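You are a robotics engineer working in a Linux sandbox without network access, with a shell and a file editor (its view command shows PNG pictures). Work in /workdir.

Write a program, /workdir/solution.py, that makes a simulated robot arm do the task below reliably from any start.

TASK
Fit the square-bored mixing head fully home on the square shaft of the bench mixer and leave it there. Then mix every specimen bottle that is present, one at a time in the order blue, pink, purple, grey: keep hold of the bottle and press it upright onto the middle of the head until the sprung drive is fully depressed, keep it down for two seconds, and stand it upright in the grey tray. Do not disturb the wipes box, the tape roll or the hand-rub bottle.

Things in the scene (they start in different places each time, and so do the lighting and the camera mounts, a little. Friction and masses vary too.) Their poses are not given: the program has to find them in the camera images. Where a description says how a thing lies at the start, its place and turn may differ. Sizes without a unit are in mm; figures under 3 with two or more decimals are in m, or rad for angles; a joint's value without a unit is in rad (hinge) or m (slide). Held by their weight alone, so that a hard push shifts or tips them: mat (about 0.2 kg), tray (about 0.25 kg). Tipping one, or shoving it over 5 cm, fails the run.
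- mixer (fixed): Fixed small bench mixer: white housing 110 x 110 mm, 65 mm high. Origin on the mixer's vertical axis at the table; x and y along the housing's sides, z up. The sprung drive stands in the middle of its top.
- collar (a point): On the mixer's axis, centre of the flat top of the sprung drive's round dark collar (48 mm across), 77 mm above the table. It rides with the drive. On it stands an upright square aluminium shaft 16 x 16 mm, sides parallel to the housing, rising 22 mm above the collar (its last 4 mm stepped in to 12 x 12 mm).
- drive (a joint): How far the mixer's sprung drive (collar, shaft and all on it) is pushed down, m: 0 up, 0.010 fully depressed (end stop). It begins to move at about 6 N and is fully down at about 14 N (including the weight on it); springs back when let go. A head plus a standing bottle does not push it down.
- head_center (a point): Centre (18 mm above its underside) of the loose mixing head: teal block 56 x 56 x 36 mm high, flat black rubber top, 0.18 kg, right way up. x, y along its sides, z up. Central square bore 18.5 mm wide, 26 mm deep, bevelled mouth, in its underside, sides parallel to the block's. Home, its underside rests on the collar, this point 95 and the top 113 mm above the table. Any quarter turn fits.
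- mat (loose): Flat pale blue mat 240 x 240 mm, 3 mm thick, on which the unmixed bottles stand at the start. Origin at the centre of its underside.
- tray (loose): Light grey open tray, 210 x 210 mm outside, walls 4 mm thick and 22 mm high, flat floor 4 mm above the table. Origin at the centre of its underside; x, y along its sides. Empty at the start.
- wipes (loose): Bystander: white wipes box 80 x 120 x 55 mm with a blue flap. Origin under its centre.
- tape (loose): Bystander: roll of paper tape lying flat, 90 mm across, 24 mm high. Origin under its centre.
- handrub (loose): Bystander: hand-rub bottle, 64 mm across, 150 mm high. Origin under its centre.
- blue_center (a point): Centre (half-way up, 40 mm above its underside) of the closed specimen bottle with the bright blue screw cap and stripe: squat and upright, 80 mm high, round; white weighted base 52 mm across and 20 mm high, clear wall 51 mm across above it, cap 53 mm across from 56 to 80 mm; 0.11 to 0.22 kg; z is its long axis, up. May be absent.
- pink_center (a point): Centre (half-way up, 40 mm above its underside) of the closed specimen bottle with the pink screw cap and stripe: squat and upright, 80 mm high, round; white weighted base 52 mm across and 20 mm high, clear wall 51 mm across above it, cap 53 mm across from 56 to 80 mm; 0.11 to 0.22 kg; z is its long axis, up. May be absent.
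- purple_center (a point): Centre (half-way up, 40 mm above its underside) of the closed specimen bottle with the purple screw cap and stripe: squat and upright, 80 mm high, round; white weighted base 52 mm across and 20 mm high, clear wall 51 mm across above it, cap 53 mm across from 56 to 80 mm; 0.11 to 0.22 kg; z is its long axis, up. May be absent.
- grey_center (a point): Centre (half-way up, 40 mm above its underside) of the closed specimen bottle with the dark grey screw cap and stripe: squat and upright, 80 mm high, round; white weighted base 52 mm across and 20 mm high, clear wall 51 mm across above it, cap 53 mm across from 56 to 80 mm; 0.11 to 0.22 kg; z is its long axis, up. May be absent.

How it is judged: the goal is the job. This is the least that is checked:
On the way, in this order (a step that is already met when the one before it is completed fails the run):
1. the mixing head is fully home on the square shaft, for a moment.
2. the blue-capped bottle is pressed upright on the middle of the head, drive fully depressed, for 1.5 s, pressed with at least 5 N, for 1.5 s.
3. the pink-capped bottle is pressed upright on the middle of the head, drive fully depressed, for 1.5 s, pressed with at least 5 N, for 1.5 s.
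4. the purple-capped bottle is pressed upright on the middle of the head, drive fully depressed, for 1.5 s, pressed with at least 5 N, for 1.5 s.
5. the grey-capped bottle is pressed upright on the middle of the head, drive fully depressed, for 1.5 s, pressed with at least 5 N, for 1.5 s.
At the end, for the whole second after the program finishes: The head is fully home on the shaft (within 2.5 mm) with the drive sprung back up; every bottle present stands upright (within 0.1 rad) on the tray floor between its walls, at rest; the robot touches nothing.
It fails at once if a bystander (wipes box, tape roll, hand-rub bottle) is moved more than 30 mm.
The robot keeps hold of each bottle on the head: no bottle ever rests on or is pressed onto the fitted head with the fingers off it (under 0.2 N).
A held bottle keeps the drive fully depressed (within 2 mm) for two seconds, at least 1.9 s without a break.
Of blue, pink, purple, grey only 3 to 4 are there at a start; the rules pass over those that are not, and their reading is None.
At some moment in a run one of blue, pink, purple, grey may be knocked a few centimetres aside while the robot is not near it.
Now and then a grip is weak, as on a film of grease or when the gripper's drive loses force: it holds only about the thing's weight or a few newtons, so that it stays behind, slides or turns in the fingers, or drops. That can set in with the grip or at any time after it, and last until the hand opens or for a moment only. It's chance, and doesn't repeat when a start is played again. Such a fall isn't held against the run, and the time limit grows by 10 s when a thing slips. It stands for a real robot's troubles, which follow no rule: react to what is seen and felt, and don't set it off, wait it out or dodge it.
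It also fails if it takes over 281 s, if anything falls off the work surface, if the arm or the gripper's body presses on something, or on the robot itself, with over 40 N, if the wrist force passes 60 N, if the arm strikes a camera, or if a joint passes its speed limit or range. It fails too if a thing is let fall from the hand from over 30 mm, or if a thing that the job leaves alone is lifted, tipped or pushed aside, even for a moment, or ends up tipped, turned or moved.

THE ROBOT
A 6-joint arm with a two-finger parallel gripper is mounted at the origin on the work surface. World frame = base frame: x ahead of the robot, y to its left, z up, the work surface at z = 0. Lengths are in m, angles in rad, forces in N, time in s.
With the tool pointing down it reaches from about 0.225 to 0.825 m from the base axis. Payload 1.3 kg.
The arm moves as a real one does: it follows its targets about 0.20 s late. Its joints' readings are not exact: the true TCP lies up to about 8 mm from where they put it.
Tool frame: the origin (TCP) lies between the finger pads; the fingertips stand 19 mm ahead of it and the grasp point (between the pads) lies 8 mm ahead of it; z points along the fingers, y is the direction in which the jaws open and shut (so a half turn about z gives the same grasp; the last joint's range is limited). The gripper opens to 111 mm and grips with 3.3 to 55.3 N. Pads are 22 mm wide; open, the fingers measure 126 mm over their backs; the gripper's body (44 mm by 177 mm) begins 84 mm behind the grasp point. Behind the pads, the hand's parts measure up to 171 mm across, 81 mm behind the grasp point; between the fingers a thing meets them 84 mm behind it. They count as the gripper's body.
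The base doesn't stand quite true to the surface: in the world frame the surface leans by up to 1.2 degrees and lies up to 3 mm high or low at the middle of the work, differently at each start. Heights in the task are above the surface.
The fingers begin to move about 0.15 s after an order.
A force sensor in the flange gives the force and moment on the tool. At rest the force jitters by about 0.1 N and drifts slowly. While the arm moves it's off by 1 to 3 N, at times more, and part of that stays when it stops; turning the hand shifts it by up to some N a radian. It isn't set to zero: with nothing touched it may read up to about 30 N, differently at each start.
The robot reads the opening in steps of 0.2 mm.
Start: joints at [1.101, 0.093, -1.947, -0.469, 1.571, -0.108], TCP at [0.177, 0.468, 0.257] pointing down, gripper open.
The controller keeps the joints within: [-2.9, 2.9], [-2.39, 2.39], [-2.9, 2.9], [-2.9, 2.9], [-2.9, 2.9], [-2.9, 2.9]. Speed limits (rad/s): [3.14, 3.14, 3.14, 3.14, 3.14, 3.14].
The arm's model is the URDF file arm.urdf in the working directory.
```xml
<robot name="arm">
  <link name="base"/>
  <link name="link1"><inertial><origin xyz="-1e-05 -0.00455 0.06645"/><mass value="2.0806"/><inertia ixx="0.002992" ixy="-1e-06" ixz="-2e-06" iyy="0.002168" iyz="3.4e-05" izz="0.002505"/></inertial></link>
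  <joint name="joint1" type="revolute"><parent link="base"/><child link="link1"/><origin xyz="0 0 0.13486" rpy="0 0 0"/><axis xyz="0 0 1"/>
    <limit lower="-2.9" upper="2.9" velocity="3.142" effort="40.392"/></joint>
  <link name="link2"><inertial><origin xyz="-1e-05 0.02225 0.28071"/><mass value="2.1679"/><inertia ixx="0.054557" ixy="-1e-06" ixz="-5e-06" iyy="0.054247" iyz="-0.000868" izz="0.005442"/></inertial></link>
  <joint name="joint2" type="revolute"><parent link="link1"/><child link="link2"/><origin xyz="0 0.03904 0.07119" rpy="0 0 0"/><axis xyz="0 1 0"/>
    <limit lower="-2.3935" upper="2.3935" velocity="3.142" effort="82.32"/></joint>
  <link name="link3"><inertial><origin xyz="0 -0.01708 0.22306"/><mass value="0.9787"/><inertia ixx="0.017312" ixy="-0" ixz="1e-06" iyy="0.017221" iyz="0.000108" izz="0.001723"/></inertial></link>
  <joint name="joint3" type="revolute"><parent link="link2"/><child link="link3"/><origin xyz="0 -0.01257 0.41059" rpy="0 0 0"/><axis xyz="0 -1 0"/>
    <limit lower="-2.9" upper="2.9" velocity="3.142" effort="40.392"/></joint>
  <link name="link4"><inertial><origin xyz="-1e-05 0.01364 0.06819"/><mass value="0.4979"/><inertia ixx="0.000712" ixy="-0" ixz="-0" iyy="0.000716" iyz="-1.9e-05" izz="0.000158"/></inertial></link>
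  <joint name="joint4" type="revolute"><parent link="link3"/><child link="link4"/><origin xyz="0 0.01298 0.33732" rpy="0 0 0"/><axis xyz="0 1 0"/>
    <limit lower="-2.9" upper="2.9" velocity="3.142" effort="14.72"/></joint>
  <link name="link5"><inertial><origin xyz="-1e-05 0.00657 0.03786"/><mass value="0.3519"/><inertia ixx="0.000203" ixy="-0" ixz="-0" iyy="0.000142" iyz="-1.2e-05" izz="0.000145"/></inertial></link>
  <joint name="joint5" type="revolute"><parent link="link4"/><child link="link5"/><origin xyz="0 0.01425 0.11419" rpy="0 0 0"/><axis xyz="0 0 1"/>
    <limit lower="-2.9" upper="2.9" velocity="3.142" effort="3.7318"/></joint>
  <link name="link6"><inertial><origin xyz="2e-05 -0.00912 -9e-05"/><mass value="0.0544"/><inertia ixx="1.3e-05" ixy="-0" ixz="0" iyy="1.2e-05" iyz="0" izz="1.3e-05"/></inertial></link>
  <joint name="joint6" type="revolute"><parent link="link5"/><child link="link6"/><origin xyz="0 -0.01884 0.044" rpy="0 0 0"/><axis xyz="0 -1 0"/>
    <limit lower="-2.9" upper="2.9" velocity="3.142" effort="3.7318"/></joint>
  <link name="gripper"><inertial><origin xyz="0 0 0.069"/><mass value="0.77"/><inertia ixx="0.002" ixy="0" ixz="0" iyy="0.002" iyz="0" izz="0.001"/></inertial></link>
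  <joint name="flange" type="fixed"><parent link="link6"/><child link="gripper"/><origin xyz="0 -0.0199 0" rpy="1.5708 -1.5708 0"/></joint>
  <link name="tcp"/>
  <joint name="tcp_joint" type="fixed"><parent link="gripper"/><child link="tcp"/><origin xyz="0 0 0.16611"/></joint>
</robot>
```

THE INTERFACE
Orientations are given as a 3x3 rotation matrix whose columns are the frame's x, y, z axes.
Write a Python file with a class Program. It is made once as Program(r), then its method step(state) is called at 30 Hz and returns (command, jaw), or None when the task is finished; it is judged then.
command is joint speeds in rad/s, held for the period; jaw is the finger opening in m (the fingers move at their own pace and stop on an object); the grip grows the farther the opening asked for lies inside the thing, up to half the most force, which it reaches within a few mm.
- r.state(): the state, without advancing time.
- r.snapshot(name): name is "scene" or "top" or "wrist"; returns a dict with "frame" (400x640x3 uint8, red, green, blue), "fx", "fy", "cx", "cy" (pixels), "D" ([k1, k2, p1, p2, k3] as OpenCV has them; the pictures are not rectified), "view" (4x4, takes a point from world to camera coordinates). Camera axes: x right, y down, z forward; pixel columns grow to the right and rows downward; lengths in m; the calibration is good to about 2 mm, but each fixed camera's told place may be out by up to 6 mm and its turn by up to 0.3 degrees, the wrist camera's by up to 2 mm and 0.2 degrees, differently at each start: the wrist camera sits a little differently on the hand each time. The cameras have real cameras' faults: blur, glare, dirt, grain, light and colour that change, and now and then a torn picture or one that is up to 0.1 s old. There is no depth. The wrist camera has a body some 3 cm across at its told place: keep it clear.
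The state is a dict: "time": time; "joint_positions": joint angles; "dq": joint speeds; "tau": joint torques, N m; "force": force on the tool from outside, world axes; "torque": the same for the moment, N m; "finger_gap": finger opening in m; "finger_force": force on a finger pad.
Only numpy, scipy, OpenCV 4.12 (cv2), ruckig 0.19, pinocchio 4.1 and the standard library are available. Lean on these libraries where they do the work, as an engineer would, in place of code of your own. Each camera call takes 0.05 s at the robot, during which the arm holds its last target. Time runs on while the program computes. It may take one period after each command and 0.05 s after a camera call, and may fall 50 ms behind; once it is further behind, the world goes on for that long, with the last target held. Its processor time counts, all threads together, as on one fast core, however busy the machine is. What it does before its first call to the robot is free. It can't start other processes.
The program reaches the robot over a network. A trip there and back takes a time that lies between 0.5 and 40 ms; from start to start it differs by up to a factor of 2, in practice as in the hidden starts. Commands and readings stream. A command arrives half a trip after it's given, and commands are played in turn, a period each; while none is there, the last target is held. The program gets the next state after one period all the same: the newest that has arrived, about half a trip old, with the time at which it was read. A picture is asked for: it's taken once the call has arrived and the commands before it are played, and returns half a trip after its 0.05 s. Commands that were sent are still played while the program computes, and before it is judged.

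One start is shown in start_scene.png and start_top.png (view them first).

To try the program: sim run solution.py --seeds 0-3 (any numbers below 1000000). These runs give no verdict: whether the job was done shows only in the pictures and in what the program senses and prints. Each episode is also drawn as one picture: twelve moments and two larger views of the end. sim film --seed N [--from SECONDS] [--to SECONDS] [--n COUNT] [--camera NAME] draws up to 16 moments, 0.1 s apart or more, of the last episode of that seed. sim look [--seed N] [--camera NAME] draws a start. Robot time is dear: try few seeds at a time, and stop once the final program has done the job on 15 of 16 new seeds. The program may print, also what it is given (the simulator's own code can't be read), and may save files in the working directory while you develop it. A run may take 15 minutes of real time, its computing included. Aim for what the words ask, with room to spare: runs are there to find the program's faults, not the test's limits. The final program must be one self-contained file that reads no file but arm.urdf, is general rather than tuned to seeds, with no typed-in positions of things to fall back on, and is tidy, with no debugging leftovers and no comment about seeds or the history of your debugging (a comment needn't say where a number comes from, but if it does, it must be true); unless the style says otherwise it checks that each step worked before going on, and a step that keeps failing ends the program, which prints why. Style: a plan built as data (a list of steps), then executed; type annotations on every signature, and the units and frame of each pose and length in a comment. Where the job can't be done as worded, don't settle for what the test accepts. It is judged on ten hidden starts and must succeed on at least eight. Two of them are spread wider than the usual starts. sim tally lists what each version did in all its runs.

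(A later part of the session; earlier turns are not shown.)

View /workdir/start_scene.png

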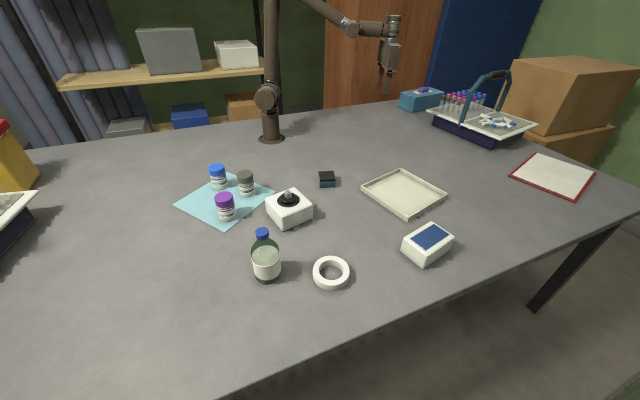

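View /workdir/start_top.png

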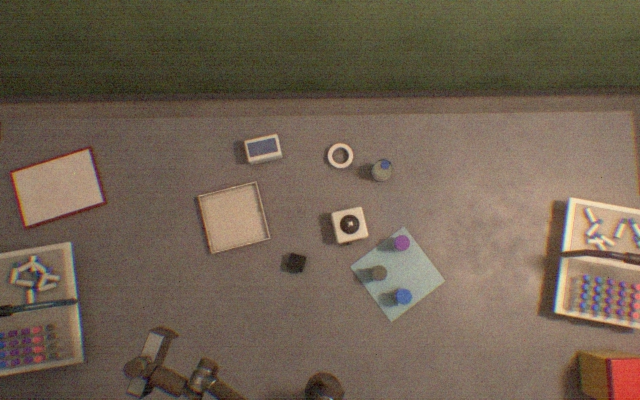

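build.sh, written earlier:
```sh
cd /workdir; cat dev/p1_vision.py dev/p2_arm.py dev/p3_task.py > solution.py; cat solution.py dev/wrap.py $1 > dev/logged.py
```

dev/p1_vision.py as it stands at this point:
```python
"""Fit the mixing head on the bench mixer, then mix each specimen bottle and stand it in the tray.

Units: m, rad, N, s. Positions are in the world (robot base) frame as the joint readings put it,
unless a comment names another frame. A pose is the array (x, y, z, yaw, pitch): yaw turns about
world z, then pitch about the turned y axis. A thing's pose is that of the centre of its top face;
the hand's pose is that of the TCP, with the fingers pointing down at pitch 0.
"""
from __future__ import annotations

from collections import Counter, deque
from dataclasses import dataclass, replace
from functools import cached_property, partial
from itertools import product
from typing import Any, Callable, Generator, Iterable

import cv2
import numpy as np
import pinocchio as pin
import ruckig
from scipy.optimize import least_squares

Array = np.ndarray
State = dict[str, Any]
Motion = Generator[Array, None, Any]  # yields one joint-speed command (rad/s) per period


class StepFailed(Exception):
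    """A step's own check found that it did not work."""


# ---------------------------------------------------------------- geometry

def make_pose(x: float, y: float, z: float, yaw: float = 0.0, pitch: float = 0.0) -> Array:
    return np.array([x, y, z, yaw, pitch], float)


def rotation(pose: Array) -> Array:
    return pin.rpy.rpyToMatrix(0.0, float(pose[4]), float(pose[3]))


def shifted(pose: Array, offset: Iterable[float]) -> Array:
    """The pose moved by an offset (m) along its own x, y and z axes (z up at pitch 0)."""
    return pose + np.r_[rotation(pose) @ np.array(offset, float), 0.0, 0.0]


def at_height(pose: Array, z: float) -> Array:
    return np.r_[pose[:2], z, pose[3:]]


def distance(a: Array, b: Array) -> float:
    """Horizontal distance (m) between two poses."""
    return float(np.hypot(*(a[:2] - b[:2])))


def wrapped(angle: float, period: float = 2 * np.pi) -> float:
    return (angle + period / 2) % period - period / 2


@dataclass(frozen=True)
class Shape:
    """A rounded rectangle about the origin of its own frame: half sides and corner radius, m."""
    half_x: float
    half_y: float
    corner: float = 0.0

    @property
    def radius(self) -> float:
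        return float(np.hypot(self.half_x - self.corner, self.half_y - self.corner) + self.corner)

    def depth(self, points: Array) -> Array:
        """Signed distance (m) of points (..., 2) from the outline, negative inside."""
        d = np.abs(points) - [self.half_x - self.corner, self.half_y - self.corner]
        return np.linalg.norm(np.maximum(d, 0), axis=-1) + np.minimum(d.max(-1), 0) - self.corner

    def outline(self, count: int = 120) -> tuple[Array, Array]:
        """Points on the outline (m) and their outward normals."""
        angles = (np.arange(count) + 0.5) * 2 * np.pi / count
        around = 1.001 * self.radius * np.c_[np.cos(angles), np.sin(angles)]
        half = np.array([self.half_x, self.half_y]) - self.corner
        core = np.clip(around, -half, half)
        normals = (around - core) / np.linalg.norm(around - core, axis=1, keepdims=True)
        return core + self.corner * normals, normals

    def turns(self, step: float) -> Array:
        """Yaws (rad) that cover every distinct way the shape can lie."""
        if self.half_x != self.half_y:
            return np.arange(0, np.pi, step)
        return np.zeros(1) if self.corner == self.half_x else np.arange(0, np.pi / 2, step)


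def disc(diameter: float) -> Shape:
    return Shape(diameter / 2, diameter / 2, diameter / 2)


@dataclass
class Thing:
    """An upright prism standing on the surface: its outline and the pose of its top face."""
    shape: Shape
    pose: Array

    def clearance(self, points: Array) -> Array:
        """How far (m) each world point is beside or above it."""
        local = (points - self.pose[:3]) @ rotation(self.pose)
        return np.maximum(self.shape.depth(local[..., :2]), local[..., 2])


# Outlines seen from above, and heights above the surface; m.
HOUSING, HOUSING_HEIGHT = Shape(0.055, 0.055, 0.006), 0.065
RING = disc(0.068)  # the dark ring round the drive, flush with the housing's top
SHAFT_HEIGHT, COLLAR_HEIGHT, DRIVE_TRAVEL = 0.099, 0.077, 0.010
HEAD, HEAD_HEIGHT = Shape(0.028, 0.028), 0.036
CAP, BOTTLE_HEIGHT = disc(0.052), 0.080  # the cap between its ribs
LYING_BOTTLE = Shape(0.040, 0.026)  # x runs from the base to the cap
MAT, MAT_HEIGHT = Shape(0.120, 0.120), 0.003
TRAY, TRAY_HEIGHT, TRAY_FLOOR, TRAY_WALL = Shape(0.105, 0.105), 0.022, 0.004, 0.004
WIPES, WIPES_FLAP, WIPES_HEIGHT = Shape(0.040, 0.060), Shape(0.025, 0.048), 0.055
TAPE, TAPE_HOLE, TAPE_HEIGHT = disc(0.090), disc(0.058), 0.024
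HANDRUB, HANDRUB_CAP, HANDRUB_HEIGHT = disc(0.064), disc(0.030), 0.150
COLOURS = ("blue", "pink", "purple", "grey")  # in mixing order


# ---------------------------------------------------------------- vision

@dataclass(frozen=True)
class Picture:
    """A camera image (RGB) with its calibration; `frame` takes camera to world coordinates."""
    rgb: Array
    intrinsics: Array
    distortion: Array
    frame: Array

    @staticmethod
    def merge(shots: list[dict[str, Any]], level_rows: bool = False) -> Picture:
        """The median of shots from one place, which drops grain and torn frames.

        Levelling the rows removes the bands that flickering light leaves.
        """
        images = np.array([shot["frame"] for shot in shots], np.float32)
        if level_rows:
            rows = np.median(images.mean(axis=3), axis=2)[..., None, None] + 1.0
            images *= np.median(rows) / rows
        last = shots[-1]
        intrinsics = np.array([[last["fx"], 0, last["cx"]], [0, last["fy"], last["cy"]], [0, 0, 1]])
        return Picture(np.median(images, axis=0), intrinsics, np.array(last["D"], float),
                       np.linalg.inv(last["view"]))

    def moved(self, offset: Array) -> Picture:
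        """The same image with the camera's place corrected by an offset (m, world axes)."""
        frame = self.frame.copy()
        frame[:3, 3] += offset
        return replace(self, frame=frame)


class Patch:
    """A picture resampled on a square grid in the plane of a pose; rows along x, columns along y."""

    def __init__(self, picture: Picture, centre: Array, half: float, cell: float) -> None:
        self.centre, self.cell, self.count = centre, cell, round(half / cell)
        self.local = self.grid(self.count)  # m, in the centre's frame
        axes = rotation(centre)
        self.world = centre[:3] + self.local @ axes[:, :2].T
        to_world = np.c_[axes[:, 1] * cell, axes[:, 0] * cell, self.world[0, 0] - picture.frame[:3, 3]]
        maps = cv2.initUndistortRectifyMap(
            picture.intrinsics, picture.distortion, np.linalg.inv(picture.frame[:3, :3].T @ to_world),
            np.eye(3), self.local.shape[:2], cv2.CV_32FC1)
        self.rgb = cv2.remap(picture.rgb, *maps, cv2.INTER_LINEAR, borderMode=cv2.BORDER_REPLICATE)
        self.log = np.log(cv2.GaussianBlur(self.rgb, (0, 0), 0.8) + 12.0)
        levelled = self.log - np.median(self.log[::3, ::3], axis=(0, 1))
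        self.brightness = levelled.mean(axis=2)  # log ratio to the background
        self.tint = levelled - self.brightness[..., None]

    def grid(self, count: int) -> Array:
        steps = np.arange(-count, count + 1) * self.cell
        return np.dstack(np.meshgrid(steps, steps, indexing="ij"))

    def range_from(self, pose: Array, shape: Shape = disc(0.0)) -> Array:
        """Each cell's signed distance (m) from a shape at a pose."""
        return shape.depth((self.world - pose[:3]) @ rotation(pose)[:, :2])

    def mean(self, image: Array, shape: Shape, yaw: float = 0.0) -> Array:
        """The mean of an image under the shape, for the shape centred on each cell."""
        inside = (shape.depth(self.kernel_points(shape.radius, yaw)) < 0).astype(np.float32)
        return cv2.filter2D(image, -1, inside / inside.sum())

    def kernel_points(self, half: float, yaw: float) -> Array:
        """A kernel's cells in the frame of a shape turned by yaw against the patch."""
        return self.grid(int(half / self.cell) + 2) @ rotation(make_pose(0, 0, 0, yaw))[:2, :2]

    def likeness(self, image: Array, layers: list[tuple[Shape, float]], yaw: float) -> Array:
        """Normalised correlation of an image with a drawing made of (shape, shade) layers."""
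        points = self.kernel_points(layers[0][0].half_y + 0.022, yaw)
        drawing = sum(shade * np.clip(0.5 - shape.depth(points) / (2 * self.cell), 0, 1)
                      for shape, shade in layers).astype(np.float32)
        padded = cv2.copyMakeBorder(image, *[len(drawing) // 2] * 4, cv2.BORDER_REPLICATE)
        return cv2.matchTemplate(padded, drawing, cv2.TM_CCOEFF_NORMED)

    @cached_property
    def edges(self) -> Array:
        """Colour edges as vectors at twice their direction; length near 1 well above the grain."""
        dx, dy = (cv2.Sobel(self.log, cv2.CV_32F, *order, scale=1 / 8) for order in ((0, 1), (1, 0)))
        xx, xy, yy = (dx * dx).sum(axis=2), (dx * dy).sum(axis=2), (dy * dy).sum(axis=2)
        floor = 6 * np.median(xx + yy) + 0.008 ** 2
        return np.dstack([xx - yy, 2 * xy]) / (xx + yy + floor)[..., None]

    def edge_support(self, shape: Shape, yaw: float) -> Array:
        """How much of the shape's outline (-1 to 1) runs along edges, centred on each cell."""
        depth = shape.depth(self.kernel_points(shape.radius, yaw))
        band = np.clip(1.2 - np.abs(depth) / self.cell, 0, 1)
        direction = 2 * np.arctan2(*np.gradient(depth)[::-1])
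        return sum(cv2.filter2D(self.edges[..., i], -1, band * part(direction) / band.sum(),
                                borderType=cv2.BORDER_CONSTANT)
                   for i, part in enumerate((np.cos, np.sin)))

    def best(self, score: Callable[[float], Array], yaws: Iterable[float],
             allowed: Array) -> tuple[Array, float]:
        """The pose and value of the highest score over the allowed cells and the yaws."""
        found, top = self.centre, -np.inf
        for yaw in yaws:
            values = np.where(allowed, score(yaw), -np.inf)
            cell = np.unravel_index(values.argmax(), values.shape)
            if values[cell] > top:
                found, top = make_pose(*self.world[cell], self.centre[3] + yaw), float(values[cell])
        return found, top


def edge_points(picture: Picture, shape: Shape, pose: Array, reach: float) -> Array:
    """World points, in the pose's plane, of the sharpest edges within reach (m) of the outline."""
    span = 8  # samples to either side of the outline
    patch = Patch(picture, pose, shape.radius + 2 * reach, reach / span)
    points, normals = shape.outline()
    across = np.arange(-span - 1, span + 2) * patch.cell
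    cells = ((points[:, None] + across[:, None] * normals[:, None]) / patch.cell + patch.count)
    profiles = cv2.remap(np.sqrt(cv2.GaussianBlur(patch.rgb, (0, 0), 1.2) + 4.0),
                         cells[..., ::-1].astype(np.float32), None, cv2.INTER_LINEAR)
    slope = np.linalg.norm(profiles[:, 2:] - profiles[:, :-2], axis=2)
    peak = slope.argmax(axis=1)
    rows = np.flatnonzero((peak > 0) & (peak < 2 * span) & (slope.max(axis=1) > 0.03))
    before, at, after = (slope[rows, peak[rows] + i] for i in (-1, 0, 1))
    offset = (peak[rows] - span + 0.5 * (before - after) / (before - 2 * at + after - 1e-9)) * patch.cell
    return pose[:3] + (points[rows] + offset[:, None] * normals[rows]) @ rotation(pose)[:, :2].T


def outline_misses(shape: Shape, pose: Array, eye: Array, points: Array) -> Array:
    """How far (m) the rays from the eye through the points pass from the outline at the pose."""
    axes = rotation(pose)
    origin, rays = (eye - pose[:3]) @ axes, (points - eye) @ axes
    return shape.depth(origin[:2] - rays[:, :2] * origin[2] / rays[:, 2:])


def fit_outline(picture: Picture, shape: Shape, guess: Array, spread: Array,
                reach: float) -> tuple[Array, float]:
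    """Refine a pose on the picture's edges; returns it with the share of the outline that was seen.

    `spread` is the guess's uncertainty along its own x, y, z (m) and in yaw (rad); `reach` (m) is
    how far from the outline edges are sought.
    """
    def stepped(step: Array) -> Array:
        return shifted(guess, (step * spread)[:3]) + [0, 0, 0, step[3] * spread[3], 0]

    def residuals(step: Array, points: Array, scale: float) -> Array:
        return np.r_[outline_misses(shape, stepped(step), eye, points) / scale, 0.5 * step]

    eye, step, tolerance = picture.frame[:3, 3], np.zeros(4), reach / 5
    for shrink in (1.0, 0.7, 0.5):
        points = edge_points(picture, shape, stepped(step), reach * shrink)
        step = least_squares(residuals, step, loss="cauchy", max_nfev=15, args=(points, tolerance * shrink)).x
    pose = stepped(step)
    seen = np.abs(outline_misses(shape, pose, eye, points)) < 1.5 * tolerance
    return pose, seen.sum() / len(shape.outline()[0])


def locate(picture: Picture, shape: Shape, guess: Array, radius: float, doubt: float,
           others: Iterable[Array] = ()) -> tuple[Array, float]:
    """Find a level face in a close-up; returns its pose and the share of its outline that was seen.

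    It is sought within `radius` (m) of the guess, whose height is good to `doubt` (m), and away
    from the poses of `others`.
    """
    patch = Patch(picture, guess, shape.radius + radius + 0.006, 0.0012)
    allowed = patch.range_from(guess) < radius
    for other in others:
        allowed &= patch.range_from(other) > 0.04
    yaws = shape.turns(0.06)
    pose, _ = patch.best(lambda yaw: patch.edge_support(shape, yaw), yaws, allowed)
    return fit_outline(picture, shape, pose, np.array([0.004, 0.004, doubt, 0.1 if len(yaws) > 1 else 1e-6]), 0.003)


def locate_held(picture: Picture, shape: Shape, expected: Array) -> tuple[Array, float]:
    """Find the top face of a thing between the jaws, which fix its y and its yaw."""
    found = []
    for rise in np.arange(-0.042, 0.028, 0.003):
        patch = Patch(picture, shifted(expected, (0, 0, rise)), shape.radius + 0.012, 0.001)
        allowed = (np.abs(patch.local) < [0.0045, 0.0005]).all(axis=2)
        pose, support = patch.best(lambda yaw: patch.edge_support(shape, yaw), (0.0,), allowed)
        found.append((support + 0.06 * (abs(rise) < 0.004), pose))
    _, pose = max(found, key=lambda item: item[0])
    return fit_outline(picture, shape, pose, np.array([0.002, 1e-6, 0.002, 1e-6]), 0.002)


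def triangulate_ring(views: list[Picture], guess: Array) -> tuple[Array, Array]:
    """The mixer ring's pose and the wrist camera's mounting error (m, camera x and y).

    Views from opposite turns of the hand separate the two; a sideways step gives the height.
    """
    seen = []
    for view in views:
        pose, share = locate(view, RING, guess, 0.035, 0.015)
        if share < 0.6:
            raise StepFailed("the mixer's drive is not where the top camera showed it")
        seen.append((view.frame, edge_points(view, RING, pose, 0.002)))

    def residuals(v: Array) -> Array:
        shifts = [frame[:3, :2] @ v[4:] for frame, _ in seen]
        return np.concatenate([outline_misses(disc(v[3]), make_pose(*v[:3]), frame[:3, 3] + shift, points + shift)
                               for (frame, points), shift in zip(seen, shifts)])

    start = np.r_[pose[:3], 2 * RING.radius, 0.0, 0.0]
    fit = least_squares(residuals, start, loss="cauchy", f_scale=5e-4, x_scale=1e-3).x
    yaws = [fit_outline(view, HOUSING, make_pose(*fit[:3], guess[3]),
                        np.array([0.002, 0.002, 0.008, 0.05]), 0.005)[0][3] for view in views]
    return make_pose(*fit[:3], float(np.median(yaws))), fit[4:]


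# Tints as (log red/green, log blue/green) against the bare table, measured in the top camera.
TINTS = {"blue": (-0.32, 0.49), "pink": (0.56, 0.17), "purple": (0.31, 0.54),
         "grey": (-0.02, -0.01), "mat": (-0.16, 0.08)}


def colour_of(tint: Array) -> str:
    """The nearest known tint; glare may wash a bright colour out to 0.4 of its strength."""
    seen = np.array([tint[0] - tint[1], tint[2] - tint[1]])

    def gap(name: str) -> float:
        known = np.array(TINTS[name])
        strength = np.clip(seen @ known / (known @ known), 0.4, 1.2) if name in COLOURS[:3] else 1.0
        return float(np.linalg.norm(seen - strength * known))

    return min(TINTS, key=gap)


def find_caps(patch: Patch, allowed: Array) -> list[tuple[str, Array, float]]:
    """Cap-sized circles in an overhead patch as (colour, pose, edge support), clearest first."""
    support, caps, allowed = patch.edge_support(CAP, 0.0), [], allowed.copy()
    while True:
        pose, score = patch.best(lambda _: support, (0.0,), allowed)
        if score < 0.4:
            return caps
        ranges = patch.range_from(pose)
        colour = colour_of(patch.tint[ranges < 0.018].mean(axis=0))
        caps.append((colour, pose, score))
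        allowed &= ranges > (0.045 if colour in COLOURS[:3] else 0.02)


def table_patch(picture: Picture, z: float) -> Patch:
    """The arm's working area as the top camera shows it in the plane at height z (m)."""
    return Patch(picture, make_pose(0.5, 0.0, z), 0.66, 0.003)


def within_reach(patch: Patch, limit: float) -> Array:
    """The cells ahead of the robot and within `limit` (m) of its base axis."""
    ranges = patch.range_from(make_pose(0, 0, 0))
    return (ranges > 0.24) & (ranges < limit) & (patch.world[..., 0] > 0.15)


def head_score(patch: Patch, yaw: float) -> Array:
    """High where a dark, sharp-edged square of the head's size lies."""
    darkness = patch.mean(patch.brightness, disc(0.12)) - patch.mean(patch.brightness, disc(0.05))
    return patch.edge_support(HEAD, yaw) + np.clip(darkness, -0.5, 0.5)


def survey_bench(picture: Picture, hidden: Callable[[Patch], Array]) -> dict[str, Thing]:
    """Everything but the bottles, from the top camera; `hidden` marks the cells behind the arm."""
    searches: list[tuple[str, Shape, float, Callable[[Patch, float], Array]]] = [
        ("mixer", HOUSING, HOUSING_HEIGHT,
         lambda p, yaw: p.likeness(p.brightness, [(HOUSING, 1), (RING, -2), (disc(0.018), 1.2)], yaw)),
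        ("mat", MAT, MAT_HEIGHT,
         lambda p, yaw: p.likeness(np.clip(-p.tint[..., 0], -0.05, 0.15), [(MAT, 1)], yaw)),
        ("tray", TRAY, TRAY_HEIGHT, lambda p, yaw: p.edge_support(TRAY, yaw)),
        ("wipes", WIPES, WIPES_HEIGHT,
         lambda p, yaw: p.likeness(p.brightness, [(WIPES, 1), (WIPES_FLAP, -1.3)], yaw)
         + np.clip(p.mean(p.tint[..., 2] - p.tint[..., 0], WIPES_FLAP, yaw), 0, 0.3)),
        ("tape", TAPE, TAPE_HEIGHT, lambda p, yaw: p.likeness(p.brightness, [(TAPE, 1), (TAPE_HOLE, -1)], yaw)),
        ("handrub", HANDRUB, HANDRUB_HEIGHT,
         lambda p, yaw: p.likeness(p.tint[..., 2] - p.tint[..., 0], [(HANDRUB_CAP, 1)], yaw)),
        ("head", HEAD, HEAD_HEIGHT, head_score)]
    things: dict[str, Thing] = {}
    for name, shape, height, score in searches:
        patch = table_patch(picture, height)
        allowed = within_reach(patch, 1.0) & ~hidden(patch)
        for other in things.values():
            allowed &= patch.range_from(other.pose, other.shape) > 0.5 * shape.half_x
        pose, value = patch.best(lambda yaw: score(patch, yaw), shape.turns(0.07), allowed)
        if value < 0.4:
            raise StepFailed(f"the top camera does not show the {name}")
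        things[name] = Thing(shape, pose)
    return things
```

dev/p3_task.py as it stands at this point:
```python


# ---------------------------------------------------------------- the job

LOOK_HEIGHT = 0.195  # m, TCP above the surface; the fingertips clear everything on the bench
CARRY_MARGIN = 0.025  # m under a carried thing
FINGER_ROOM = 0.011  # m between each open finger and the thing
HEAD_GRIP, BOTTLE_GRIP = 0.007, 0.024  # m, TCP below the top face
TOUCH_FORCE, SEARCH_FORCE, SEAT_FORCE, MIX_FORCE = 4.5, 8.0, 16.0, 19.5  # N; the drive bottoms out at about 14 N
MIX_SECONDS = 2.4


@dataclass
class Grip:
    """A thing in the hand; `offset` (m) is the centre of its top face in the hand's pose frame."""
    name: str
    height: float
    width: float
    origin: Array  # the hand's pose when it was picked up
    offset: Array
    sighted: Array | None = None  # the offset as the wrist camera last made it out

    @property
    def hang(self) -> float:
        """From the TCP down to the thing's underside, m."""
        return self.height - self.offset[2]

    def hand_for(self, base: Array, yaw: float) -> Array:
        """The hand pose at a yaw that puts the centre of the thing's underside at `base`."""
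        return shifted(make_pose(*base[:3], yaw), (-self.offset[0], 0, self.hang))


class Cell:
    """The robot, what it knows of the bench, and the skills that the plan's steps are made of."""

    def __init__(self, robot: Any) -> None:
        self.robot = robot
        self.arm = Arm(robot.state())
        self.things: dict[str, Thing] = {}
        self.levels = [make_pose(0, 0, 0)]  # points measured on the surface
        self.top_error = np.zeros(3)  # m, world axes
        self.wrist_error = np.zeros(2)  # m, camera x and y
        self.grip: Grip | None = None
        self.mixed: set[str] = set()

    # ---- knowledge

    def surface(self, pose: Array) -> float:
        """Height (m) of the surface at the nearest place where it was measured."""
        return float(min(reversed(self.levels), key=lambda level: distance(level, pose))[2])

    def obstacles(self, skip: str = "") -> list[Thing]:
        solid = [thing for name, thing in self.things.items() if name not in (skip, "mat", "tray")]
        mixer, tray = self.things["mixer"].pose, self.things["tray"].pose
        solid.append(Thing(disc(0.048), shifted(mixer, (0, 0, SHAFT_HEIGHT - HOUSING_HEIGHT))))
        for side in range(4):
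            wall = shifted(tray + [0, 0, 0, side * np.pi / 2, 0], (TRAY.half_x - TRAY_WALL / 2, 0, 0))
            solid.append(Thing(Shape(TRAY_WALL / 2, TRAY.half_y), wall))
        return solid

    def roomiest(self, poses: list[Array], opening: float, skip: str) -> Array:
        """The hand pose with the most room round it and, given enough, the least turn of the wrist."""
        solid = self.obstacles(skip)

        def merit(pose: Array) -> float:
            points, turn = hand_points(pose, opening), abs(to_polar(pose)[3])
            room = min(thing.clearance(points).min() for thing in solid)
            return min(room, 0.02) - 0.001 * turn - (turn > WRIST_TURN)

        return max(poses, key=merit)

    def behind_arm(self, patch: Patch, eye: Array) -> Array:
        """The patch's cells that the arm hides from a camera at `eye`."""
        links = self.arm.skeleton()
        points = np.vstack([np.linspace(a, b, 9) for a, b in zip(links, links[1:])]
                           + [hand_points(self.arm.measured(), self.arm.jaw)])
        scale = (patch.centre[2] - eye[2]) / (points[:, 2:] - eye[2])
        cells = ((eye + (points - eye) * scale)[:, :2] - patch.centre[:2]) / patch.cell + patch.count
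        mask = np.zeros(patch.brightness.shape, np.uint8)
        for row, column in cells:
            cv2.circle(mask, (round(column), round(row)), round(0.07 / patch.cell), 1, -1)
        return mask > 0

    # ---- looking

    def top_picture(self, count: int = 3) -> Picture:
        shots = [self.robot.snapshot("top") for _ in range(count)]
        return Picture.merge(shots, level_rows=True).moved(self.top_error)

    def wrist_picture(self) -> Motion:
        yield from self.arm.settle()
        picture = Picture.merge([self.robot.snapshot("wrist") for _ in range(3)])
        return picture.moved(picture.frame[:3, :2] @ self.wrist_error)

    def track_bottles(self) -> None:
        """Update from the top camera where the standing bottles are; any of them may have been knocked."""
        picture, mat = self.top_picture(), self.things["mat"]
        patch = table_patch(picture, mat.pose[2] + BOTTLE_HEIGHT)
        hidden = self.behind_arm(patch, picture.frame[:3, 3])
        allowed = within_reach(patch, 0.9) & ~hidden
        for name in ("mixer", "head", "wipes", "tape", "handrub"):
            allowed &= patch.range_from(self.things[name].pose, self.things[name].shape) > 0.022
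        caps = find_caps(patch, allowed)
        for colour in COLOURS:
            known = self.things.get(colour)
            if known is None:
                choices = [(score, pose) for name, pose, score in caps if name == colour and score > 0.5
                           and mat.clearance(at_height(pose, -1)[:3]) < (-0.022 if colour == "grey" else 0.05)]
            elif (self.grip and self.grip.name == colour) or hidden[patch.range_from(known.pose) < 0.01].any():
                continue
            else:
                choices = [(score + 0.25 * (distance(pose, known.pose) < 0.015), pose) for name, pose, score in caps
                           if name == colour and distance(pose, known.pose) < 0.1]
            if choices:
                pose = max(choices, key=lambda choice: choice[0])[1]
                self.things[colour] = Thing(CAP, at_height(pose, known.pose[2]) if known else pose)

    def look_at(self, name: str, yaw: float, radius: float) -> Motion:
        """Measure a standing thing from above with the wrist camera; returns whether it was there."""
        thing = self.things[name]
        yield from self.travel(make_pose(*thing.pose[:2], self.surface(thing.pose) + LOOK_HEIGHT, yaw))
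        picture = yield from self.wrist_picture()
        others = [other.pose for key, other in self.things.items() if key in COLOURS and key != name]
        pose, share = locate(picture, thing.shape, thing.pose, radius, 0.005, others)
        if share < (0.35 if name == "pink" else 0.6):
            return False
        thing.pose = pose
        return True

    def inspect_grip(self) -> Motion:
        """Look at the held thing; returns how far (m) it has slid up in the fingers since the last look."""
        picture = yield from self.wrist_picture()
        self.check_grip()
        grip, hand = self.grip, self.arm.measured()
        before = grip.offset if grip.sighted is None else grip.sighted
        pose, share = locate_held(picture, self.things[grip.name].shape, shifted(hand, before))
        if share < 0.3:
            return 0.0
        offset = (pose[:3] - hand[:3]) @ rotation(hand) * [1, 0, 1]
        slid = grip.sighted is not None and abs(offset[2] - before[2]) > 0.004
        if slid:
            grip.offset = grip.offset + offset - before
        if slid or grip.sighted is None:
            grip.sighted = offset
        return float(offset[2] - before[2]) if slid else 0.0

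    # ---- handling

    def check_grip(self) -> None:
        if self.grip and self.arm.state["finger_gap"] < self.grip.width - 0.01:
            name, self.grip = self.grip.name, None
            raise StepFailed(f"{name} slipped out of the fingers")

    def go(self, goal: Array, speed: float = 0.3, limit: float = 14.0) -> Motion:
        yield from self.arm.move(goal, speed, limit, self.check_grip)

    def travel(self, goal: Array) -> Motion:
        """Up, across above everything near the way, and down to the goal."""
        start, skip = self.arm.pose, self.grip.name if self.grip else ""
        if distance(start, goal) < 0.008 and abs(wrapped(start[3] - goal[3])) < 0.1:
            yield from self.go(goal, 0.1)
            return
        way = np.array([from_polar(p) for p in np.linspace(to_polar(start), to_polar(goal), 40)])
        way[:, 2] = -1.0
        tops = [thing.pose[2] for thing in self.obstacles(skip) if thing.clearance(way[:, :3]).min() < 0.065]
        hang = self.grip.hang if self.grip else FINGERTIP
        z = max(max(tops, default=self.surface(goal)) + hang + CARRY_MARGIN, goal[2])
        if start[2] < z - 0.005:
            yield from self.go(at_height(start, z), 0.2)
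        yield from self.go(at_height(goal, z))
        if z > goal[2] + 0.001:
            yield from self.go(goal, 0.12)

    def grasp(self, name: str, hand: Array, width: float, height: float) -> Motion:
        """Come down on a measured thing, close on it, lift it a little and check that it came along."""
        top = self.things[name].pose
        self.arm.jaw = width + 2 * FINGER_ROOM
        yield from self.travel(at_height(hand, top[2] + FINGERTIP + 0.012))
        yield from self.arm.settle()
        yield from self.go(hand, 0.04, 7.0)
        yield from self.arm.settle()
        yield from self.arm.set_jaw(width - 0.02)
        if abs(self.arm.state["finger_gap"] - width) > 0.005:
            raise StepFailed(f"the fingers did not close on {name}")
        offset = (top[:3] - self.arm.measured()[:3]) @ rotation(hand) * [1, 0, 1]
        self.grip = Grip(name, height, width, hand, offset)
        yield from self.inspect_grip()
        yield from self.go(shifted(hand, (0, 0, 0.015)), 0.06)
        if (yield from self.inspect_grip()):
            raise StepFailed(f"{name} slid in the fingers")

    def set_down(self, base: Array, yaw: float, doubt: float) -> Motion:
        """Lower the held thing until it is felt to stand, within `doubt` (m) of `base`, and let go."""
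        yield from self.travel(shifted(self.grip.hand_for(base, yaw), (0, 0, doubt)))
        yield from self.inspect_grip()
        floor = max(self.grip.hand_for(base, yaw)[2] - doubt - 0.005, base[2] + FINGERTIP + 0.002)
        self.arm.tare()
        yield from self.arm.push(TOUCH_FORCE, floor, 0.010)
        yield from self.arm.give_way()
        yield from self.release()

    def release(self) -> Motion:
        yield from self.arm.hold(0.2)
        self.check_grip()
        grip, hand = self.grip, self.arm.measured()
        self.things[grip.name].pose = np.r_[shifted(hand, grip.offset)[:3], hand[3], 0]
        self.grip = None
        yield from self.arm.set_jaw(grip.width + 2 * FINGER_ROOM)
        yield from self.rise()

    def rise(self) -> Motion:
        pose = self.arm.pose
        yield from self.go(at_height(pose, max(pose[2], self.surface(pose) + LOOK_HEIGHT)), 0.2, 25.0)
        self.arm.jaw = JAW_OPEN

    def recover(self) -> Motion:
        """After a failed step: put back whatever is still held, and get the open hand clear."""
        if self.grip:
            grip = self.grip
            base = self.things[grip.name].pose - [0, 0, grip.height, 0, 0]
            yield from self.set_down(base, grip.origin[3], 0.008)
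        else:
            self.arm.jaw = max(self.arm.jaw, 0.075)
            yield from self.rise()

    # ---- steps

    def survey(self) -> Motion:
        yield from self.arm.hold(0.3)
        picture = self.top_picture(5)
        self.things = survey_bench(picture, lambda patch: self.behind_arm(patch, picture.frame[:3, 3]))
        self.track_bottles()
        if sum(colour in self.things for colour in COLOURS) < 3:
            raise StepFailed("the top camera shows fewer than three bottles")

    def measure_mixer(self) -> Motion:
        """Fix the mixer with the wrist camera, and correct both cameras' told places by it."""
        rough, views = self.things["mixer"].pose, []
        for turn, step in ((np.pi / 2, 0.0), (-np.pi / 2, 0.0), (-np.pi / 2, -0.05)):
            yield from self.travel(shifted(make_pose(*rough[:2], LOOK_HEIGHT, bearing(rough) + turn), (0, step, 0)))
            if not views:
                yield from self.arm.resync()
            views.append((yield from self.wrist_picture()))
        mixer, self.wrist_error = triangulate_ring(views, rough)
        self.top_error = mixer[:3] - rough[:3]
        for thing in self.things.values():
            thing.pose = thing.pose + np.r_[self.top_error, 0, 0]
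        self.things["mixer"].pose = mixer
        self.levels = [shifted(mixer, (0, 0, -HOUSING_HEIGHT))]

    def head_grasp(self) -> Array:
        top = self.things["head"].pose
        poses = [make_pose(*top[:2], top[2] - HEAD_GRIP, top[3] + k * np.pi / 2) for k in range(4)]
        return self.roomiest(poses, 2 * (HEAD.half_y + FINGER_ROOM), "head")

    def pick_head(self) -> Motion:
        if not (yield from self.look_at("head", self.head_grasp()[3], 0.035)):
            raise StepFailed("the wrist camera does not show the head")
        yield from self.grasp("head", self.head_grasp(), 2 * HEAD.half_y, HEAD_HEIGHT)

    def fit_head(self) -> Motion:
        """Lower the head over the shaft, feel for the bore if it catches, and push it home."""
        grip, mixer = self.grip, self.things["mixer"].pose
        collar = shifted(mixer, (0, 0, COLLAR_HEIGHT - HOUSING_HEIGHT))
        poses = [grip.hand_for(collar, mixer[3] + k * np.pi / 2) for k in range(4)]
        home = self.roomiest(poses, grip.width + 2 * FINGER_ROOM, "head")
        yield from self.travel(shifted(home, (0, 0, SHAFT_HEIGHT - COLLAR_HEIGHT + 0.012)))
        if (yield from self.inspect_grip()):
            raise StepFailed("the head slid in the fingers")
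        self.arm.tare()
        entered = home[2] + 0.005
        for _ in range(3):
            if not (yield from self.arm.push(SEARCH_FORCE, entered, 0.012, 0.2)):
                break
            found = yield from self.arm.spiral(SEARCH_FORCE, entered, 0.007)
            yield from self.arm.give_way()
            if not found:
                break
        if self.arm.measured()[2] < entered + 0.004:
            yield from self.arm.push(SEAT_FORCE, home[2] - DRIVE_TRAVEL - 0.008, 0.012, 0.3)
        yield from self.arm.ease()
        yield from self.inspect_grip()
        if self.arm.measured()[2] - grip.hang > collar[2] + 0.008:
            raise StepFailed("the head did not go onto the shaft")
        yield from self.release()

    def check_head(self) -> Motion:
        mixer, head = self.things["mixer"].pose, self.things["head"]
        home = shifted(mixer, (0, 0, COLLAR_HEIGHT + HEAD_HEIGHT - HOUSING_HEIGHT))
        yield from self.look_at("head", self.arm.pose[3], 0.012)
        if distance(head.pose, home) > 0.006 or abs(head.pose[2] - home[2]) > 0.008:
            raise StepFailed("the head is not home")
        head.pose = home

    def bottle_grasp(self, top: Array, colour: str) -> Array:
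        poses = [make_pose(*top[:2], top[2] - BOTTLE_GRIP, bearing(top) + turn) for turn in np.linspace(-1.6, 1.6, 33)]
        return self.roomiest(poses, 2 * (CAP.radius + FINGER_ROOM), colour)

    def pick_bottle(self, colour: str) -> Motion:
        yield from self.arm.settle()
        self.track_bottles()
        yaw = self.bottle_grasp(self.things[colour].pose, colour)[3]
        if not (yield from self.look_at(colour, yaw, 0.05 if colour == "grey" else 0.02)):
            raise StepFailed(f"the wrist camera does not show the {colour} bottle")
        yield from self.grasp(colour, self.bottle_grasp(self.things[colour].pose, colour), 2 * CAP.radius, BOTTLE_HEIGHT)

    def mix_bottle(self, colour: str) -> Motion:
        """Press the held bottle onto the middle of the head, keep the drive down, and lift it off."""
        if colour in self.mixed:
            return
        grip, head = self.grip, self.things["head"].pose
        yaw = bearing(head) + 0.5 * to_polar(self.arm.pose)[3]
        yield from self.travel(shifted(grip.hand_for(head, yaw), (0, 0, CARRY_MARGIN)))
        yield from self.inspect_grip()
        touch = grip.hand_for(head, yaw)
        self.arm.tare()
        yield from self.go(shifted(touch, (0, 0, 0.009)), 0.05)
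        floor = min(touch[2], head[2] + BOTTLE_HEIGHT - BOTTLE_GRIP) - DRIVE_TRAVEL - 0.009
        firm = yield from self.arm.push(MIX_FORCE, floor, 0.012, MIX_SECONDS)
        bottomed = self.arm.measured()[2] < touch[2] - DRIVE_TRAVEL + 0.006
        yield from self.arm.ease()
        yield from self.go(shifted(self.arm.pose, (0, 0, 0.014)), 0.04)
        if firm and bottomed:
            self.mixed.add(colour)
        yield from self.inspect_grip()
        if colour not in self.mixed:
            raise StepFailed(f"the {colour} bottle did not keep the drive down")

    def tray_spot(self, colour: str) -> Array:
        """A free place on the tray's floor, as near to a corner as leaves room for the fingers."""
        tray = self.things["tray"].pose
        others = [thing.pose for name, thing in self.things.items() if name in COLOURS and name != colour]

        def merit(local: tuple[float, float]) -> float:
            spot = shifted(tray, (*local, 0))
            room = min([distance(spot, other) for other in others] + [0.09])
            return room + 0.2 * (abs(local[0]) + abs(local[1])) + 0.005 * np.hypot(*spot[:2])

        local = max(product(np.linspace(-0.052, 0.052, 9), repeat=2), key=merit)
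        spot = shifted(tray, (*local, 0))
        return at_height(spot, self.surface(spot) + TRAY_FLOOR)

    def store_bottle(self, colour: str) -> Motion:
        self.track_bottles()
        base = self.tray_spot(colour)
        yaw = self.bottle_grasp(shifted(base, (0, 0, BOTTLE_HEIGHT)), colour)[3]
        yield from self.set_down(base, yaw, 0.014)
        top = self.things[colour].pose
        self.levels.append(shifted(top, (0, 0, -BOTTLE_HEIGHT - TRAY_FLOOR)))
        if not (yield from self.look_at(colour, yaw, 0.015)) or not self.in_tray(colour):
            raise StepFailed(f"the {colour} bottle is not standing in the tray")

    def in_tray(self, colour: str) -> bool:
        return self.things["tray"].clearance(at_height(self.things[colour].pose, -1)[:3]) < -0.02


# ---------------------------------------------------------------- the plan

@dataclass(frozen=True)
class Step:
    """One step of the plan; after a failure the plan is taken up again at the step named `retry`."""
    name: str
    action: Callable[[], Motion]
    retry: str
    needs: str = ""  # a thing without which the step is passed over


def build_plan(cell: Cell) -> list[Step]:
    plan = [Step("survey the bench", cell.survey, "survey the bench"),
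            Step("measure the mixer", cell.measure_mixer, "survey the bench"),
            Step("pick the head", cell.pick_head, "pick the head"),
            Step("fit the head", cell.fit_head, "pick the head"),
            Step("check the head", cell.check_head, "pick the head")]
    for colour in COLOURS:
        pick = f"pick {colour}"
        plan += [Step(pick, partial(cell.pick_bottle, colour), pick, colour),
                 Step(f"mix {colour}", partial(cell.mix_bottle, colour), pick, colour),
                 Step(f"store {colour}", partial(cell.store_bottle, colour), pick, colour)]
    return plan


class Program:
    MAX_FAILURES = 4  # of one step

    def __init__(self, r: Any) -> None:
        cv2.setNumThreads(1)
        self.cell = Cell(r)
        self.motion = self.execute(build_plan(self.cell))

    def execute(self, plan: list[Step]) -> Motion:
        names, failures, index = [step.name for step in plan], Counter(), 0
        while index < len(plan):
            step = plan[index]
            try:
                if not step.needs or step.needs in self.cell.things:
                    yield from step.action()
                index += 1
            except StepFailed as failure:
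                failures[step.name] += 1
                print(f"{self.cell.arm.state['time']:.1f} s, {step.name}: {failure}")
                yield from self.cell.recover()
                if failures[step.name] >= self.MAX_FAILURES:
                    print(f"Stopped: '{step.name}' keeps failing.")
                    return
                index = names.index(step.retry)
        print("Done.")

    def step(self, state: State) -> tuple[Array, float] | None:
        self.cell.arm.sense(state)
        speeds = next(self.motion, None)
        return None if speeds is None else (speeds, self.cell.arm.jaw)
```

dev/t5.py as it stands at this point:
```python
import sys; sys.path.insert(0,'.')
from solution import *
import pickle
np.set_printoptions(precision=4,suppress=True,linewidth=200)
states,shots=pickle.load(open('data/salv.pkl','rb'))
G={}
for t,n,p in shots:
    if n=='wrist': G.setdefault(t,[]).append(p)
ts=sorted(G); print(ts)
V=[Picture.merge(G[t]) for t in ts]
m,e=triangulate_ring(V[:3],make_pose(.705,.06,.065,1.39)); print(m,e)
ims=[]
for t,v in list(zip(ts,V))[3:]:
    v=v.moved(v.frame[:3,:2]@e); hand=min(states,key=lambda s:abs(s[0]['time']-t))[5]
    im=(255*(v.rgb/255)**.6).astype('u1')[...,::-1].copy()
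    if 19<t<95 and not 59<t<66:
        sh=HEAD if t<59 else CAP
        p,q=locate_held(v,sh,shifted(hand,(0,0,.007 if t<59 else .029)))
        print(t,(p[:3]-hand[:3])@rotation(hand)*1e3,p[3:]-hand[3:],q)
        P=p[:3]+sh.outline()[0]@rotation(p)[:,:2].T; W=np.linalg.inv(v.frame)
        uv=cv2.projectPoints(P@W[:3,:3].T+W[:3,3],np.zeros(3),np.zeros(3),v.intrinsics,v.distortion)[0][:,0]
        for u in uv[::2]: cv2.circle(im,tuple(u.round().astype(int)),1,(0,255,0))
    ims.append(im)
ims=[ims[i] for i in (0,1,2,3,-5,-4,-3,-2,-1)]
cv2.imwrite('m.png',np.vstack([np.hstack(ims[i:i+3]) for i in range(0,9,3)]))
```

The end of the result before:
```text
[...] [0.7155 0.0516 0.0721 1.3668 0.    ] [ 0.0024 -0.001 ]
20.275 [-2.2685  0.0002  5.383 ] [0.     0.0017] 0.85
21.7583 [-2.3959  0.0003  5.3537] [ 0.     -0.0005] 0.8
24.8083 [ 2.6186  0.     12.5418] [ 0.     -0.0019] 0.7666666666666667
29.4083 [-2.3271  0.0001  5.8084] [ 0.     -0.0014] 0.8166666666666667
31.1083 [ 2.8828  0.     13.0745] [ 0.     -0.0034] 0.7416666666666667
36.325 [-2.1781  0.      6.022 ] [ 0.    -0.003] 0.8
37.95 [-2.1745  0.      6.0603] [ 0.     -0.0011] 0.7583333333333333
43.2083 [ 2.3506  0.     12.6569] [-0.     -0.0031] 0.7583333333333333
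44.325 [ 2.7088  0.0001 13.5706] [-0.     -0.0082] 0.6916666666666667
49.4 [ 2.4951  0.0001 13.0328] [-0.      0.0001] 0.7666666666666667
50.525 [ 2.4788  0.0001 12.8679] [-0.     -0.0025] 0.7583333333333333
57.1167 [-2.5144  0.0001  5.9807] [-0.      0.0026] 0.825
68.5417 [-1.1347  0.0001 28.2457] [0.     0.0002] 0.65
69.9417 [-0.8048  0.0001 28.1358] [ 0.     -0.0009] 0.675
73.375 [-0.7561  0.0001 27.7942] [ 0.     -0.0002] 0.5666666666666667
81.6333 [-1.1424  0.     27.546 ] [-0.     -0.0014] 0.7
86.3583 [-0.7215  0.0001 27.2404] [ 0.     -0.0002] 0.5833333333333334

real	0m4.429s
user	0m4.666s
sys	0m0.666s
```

```bash
cd /workdir; cat > dev/ed.py <<'E'
def sub(f,a,b):
    s=open(f).read(); assert s.count(a)==1,(f,a,s.count(a)); open(f,'w').write(s.replace(a,b))
def between(f,a,b,new):
    s=open(f).read(); i=s.index(a); j=s.index(b,i); open(f,'w').write(s[:i]+new+s[j:])
V,A,T,W='dev/p1_vision.py','dev/p2_arm.py','dev/p3_task.py','dev/wrap.py'
E
python3 - <<'E'
exec(open('dev/ed.py').read())
between(V,'def locate_held(','def triangulate_ring','''def locate_held(picture: Picture, shape: Shape, expected: Array, first: bool) -> tuple[Array, float]:
    """Find the top face of a thing between the jaws, which fix its y and its yaw.

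    At the first look it is close to where it is expected; later it may have slid along the fingers.
    """
    found = []
    for rise in np.arange(-0.004, 0.005, 0.002) if first else np.arange(-0.044, 0.028, 0.002):
        patch = Patch(picture, shifted(expected, (0, 0, rise)), shape.radius + 0.008, 0.001)
        allowed = (np.abs(patch.local) < [0.0035 if first else 0.0005, 0.0005]).all(axis=2)
        pose, support = patch.best(lambda yaw: patch.edge_support(shape, yaw), (0.0,), allowed)
        found.append((support + 0.06 * (abs(rise) < 0.003), pose))
    _, pose = max(found, key=lambda item: item[0])
    return fit_outline(picture, shape, pose, np.array([0.001 if first else 1e-6, 1e-6, 0.002, 1e-6]), 0.002)


''')
sub(T,"shifted(hand, before))","shifted(hand, before),\n                                  grip.sighted is None)")
sub('dev/t5.py',"locate_held(v,sh,shifted(hand,(0,0,.007 if t<59 else .029)))","locate_held(v,sh,shifted(hand,ref if not (first:=t<21 or 68<t<69) else (0,0,.007 if t<59 else .029)),first)\n        if first: ref=(p[:3]-hand[:3])@rotation(hand)")
E
sh dev/build.sh; time python3 dev/t5.py
```

```text
[7.3917, 11.2333, 12.7, 15.5667, 20.275, 21.7583, 24.8083, 29.4083, 31.1083, 36.325, 37.95, 43.2083, 44.325, 49.4, 50.525, 57.1167, 60.4, 63.675, 68.5417, 69.9417, 73.375, 81.6333, 86.3583]
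[0.7155 0.0516 0.0721 1.3668 0.    ] [ 0.0024 -0.001 ]
20.275 [-2.2565  0.0002  5.4013] [0.     0.0017] 0.85
21.7583 [-2.2566  0.0005  5.586 ] [ 0.     -0.0005] 0.8
24.8083 [-2.2573  0.0003  5.8522] [ 0.     -0.0019] 0.8166666666666667
29.4083 [-2.2572  0.0003  5.886 ] [ 0.     -0.0014] 0.7916666666666666
31.1083 [-2.2577  0.0003  5.8115] [ 0.     -0.0034] 0.8083333333333333
36.325 [-2.258   0.0003  5.931 ] [ 0.    -0.003] 0.7916666666666666
37.95 [-2.257   0.0002  5.9601] [ 0.     -0.0011] 0.775
43.2083 [-2.2601  0.0004  6.5642] [-0.     -0.0031] 0.7916666666666666
44.325 [-2.267   0.0003  6.6788] [-0.     -0.0082] 0.8416666666666667
49.4 [-2.2564  0.0004  6.3901] [-0.      0.0001] 0.75
50.525 [-2.2589  0.0004  6.3683] [-0.     -0.0025] 0.7833333333333333
57.1167 [-2.2542  0.0002  6.3196] [-0.      0.0026] 0.8
68.5417 [-1.153   0.0001 27.9024] [-0.      0.0002] 0.6333333333333333
69.9417 [-1.1548  0.0003 27.979 ] [-0.     -0.0009] 0.6
73.375 [-1.1533  0.0002 27.2291] [ 0.     -0.0002] 0.6083333333333333
81.6333 [-1.155   0.0001 27.3536] [ 0.     -0.0014] 0.6666666666666666
86.3583 [-1.1531  0.0002 26.4928] [-0.     -0.0002] 0.6166666666666667

real	0m4.911s
user	0m5.373s
sys	0m0.626s
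```

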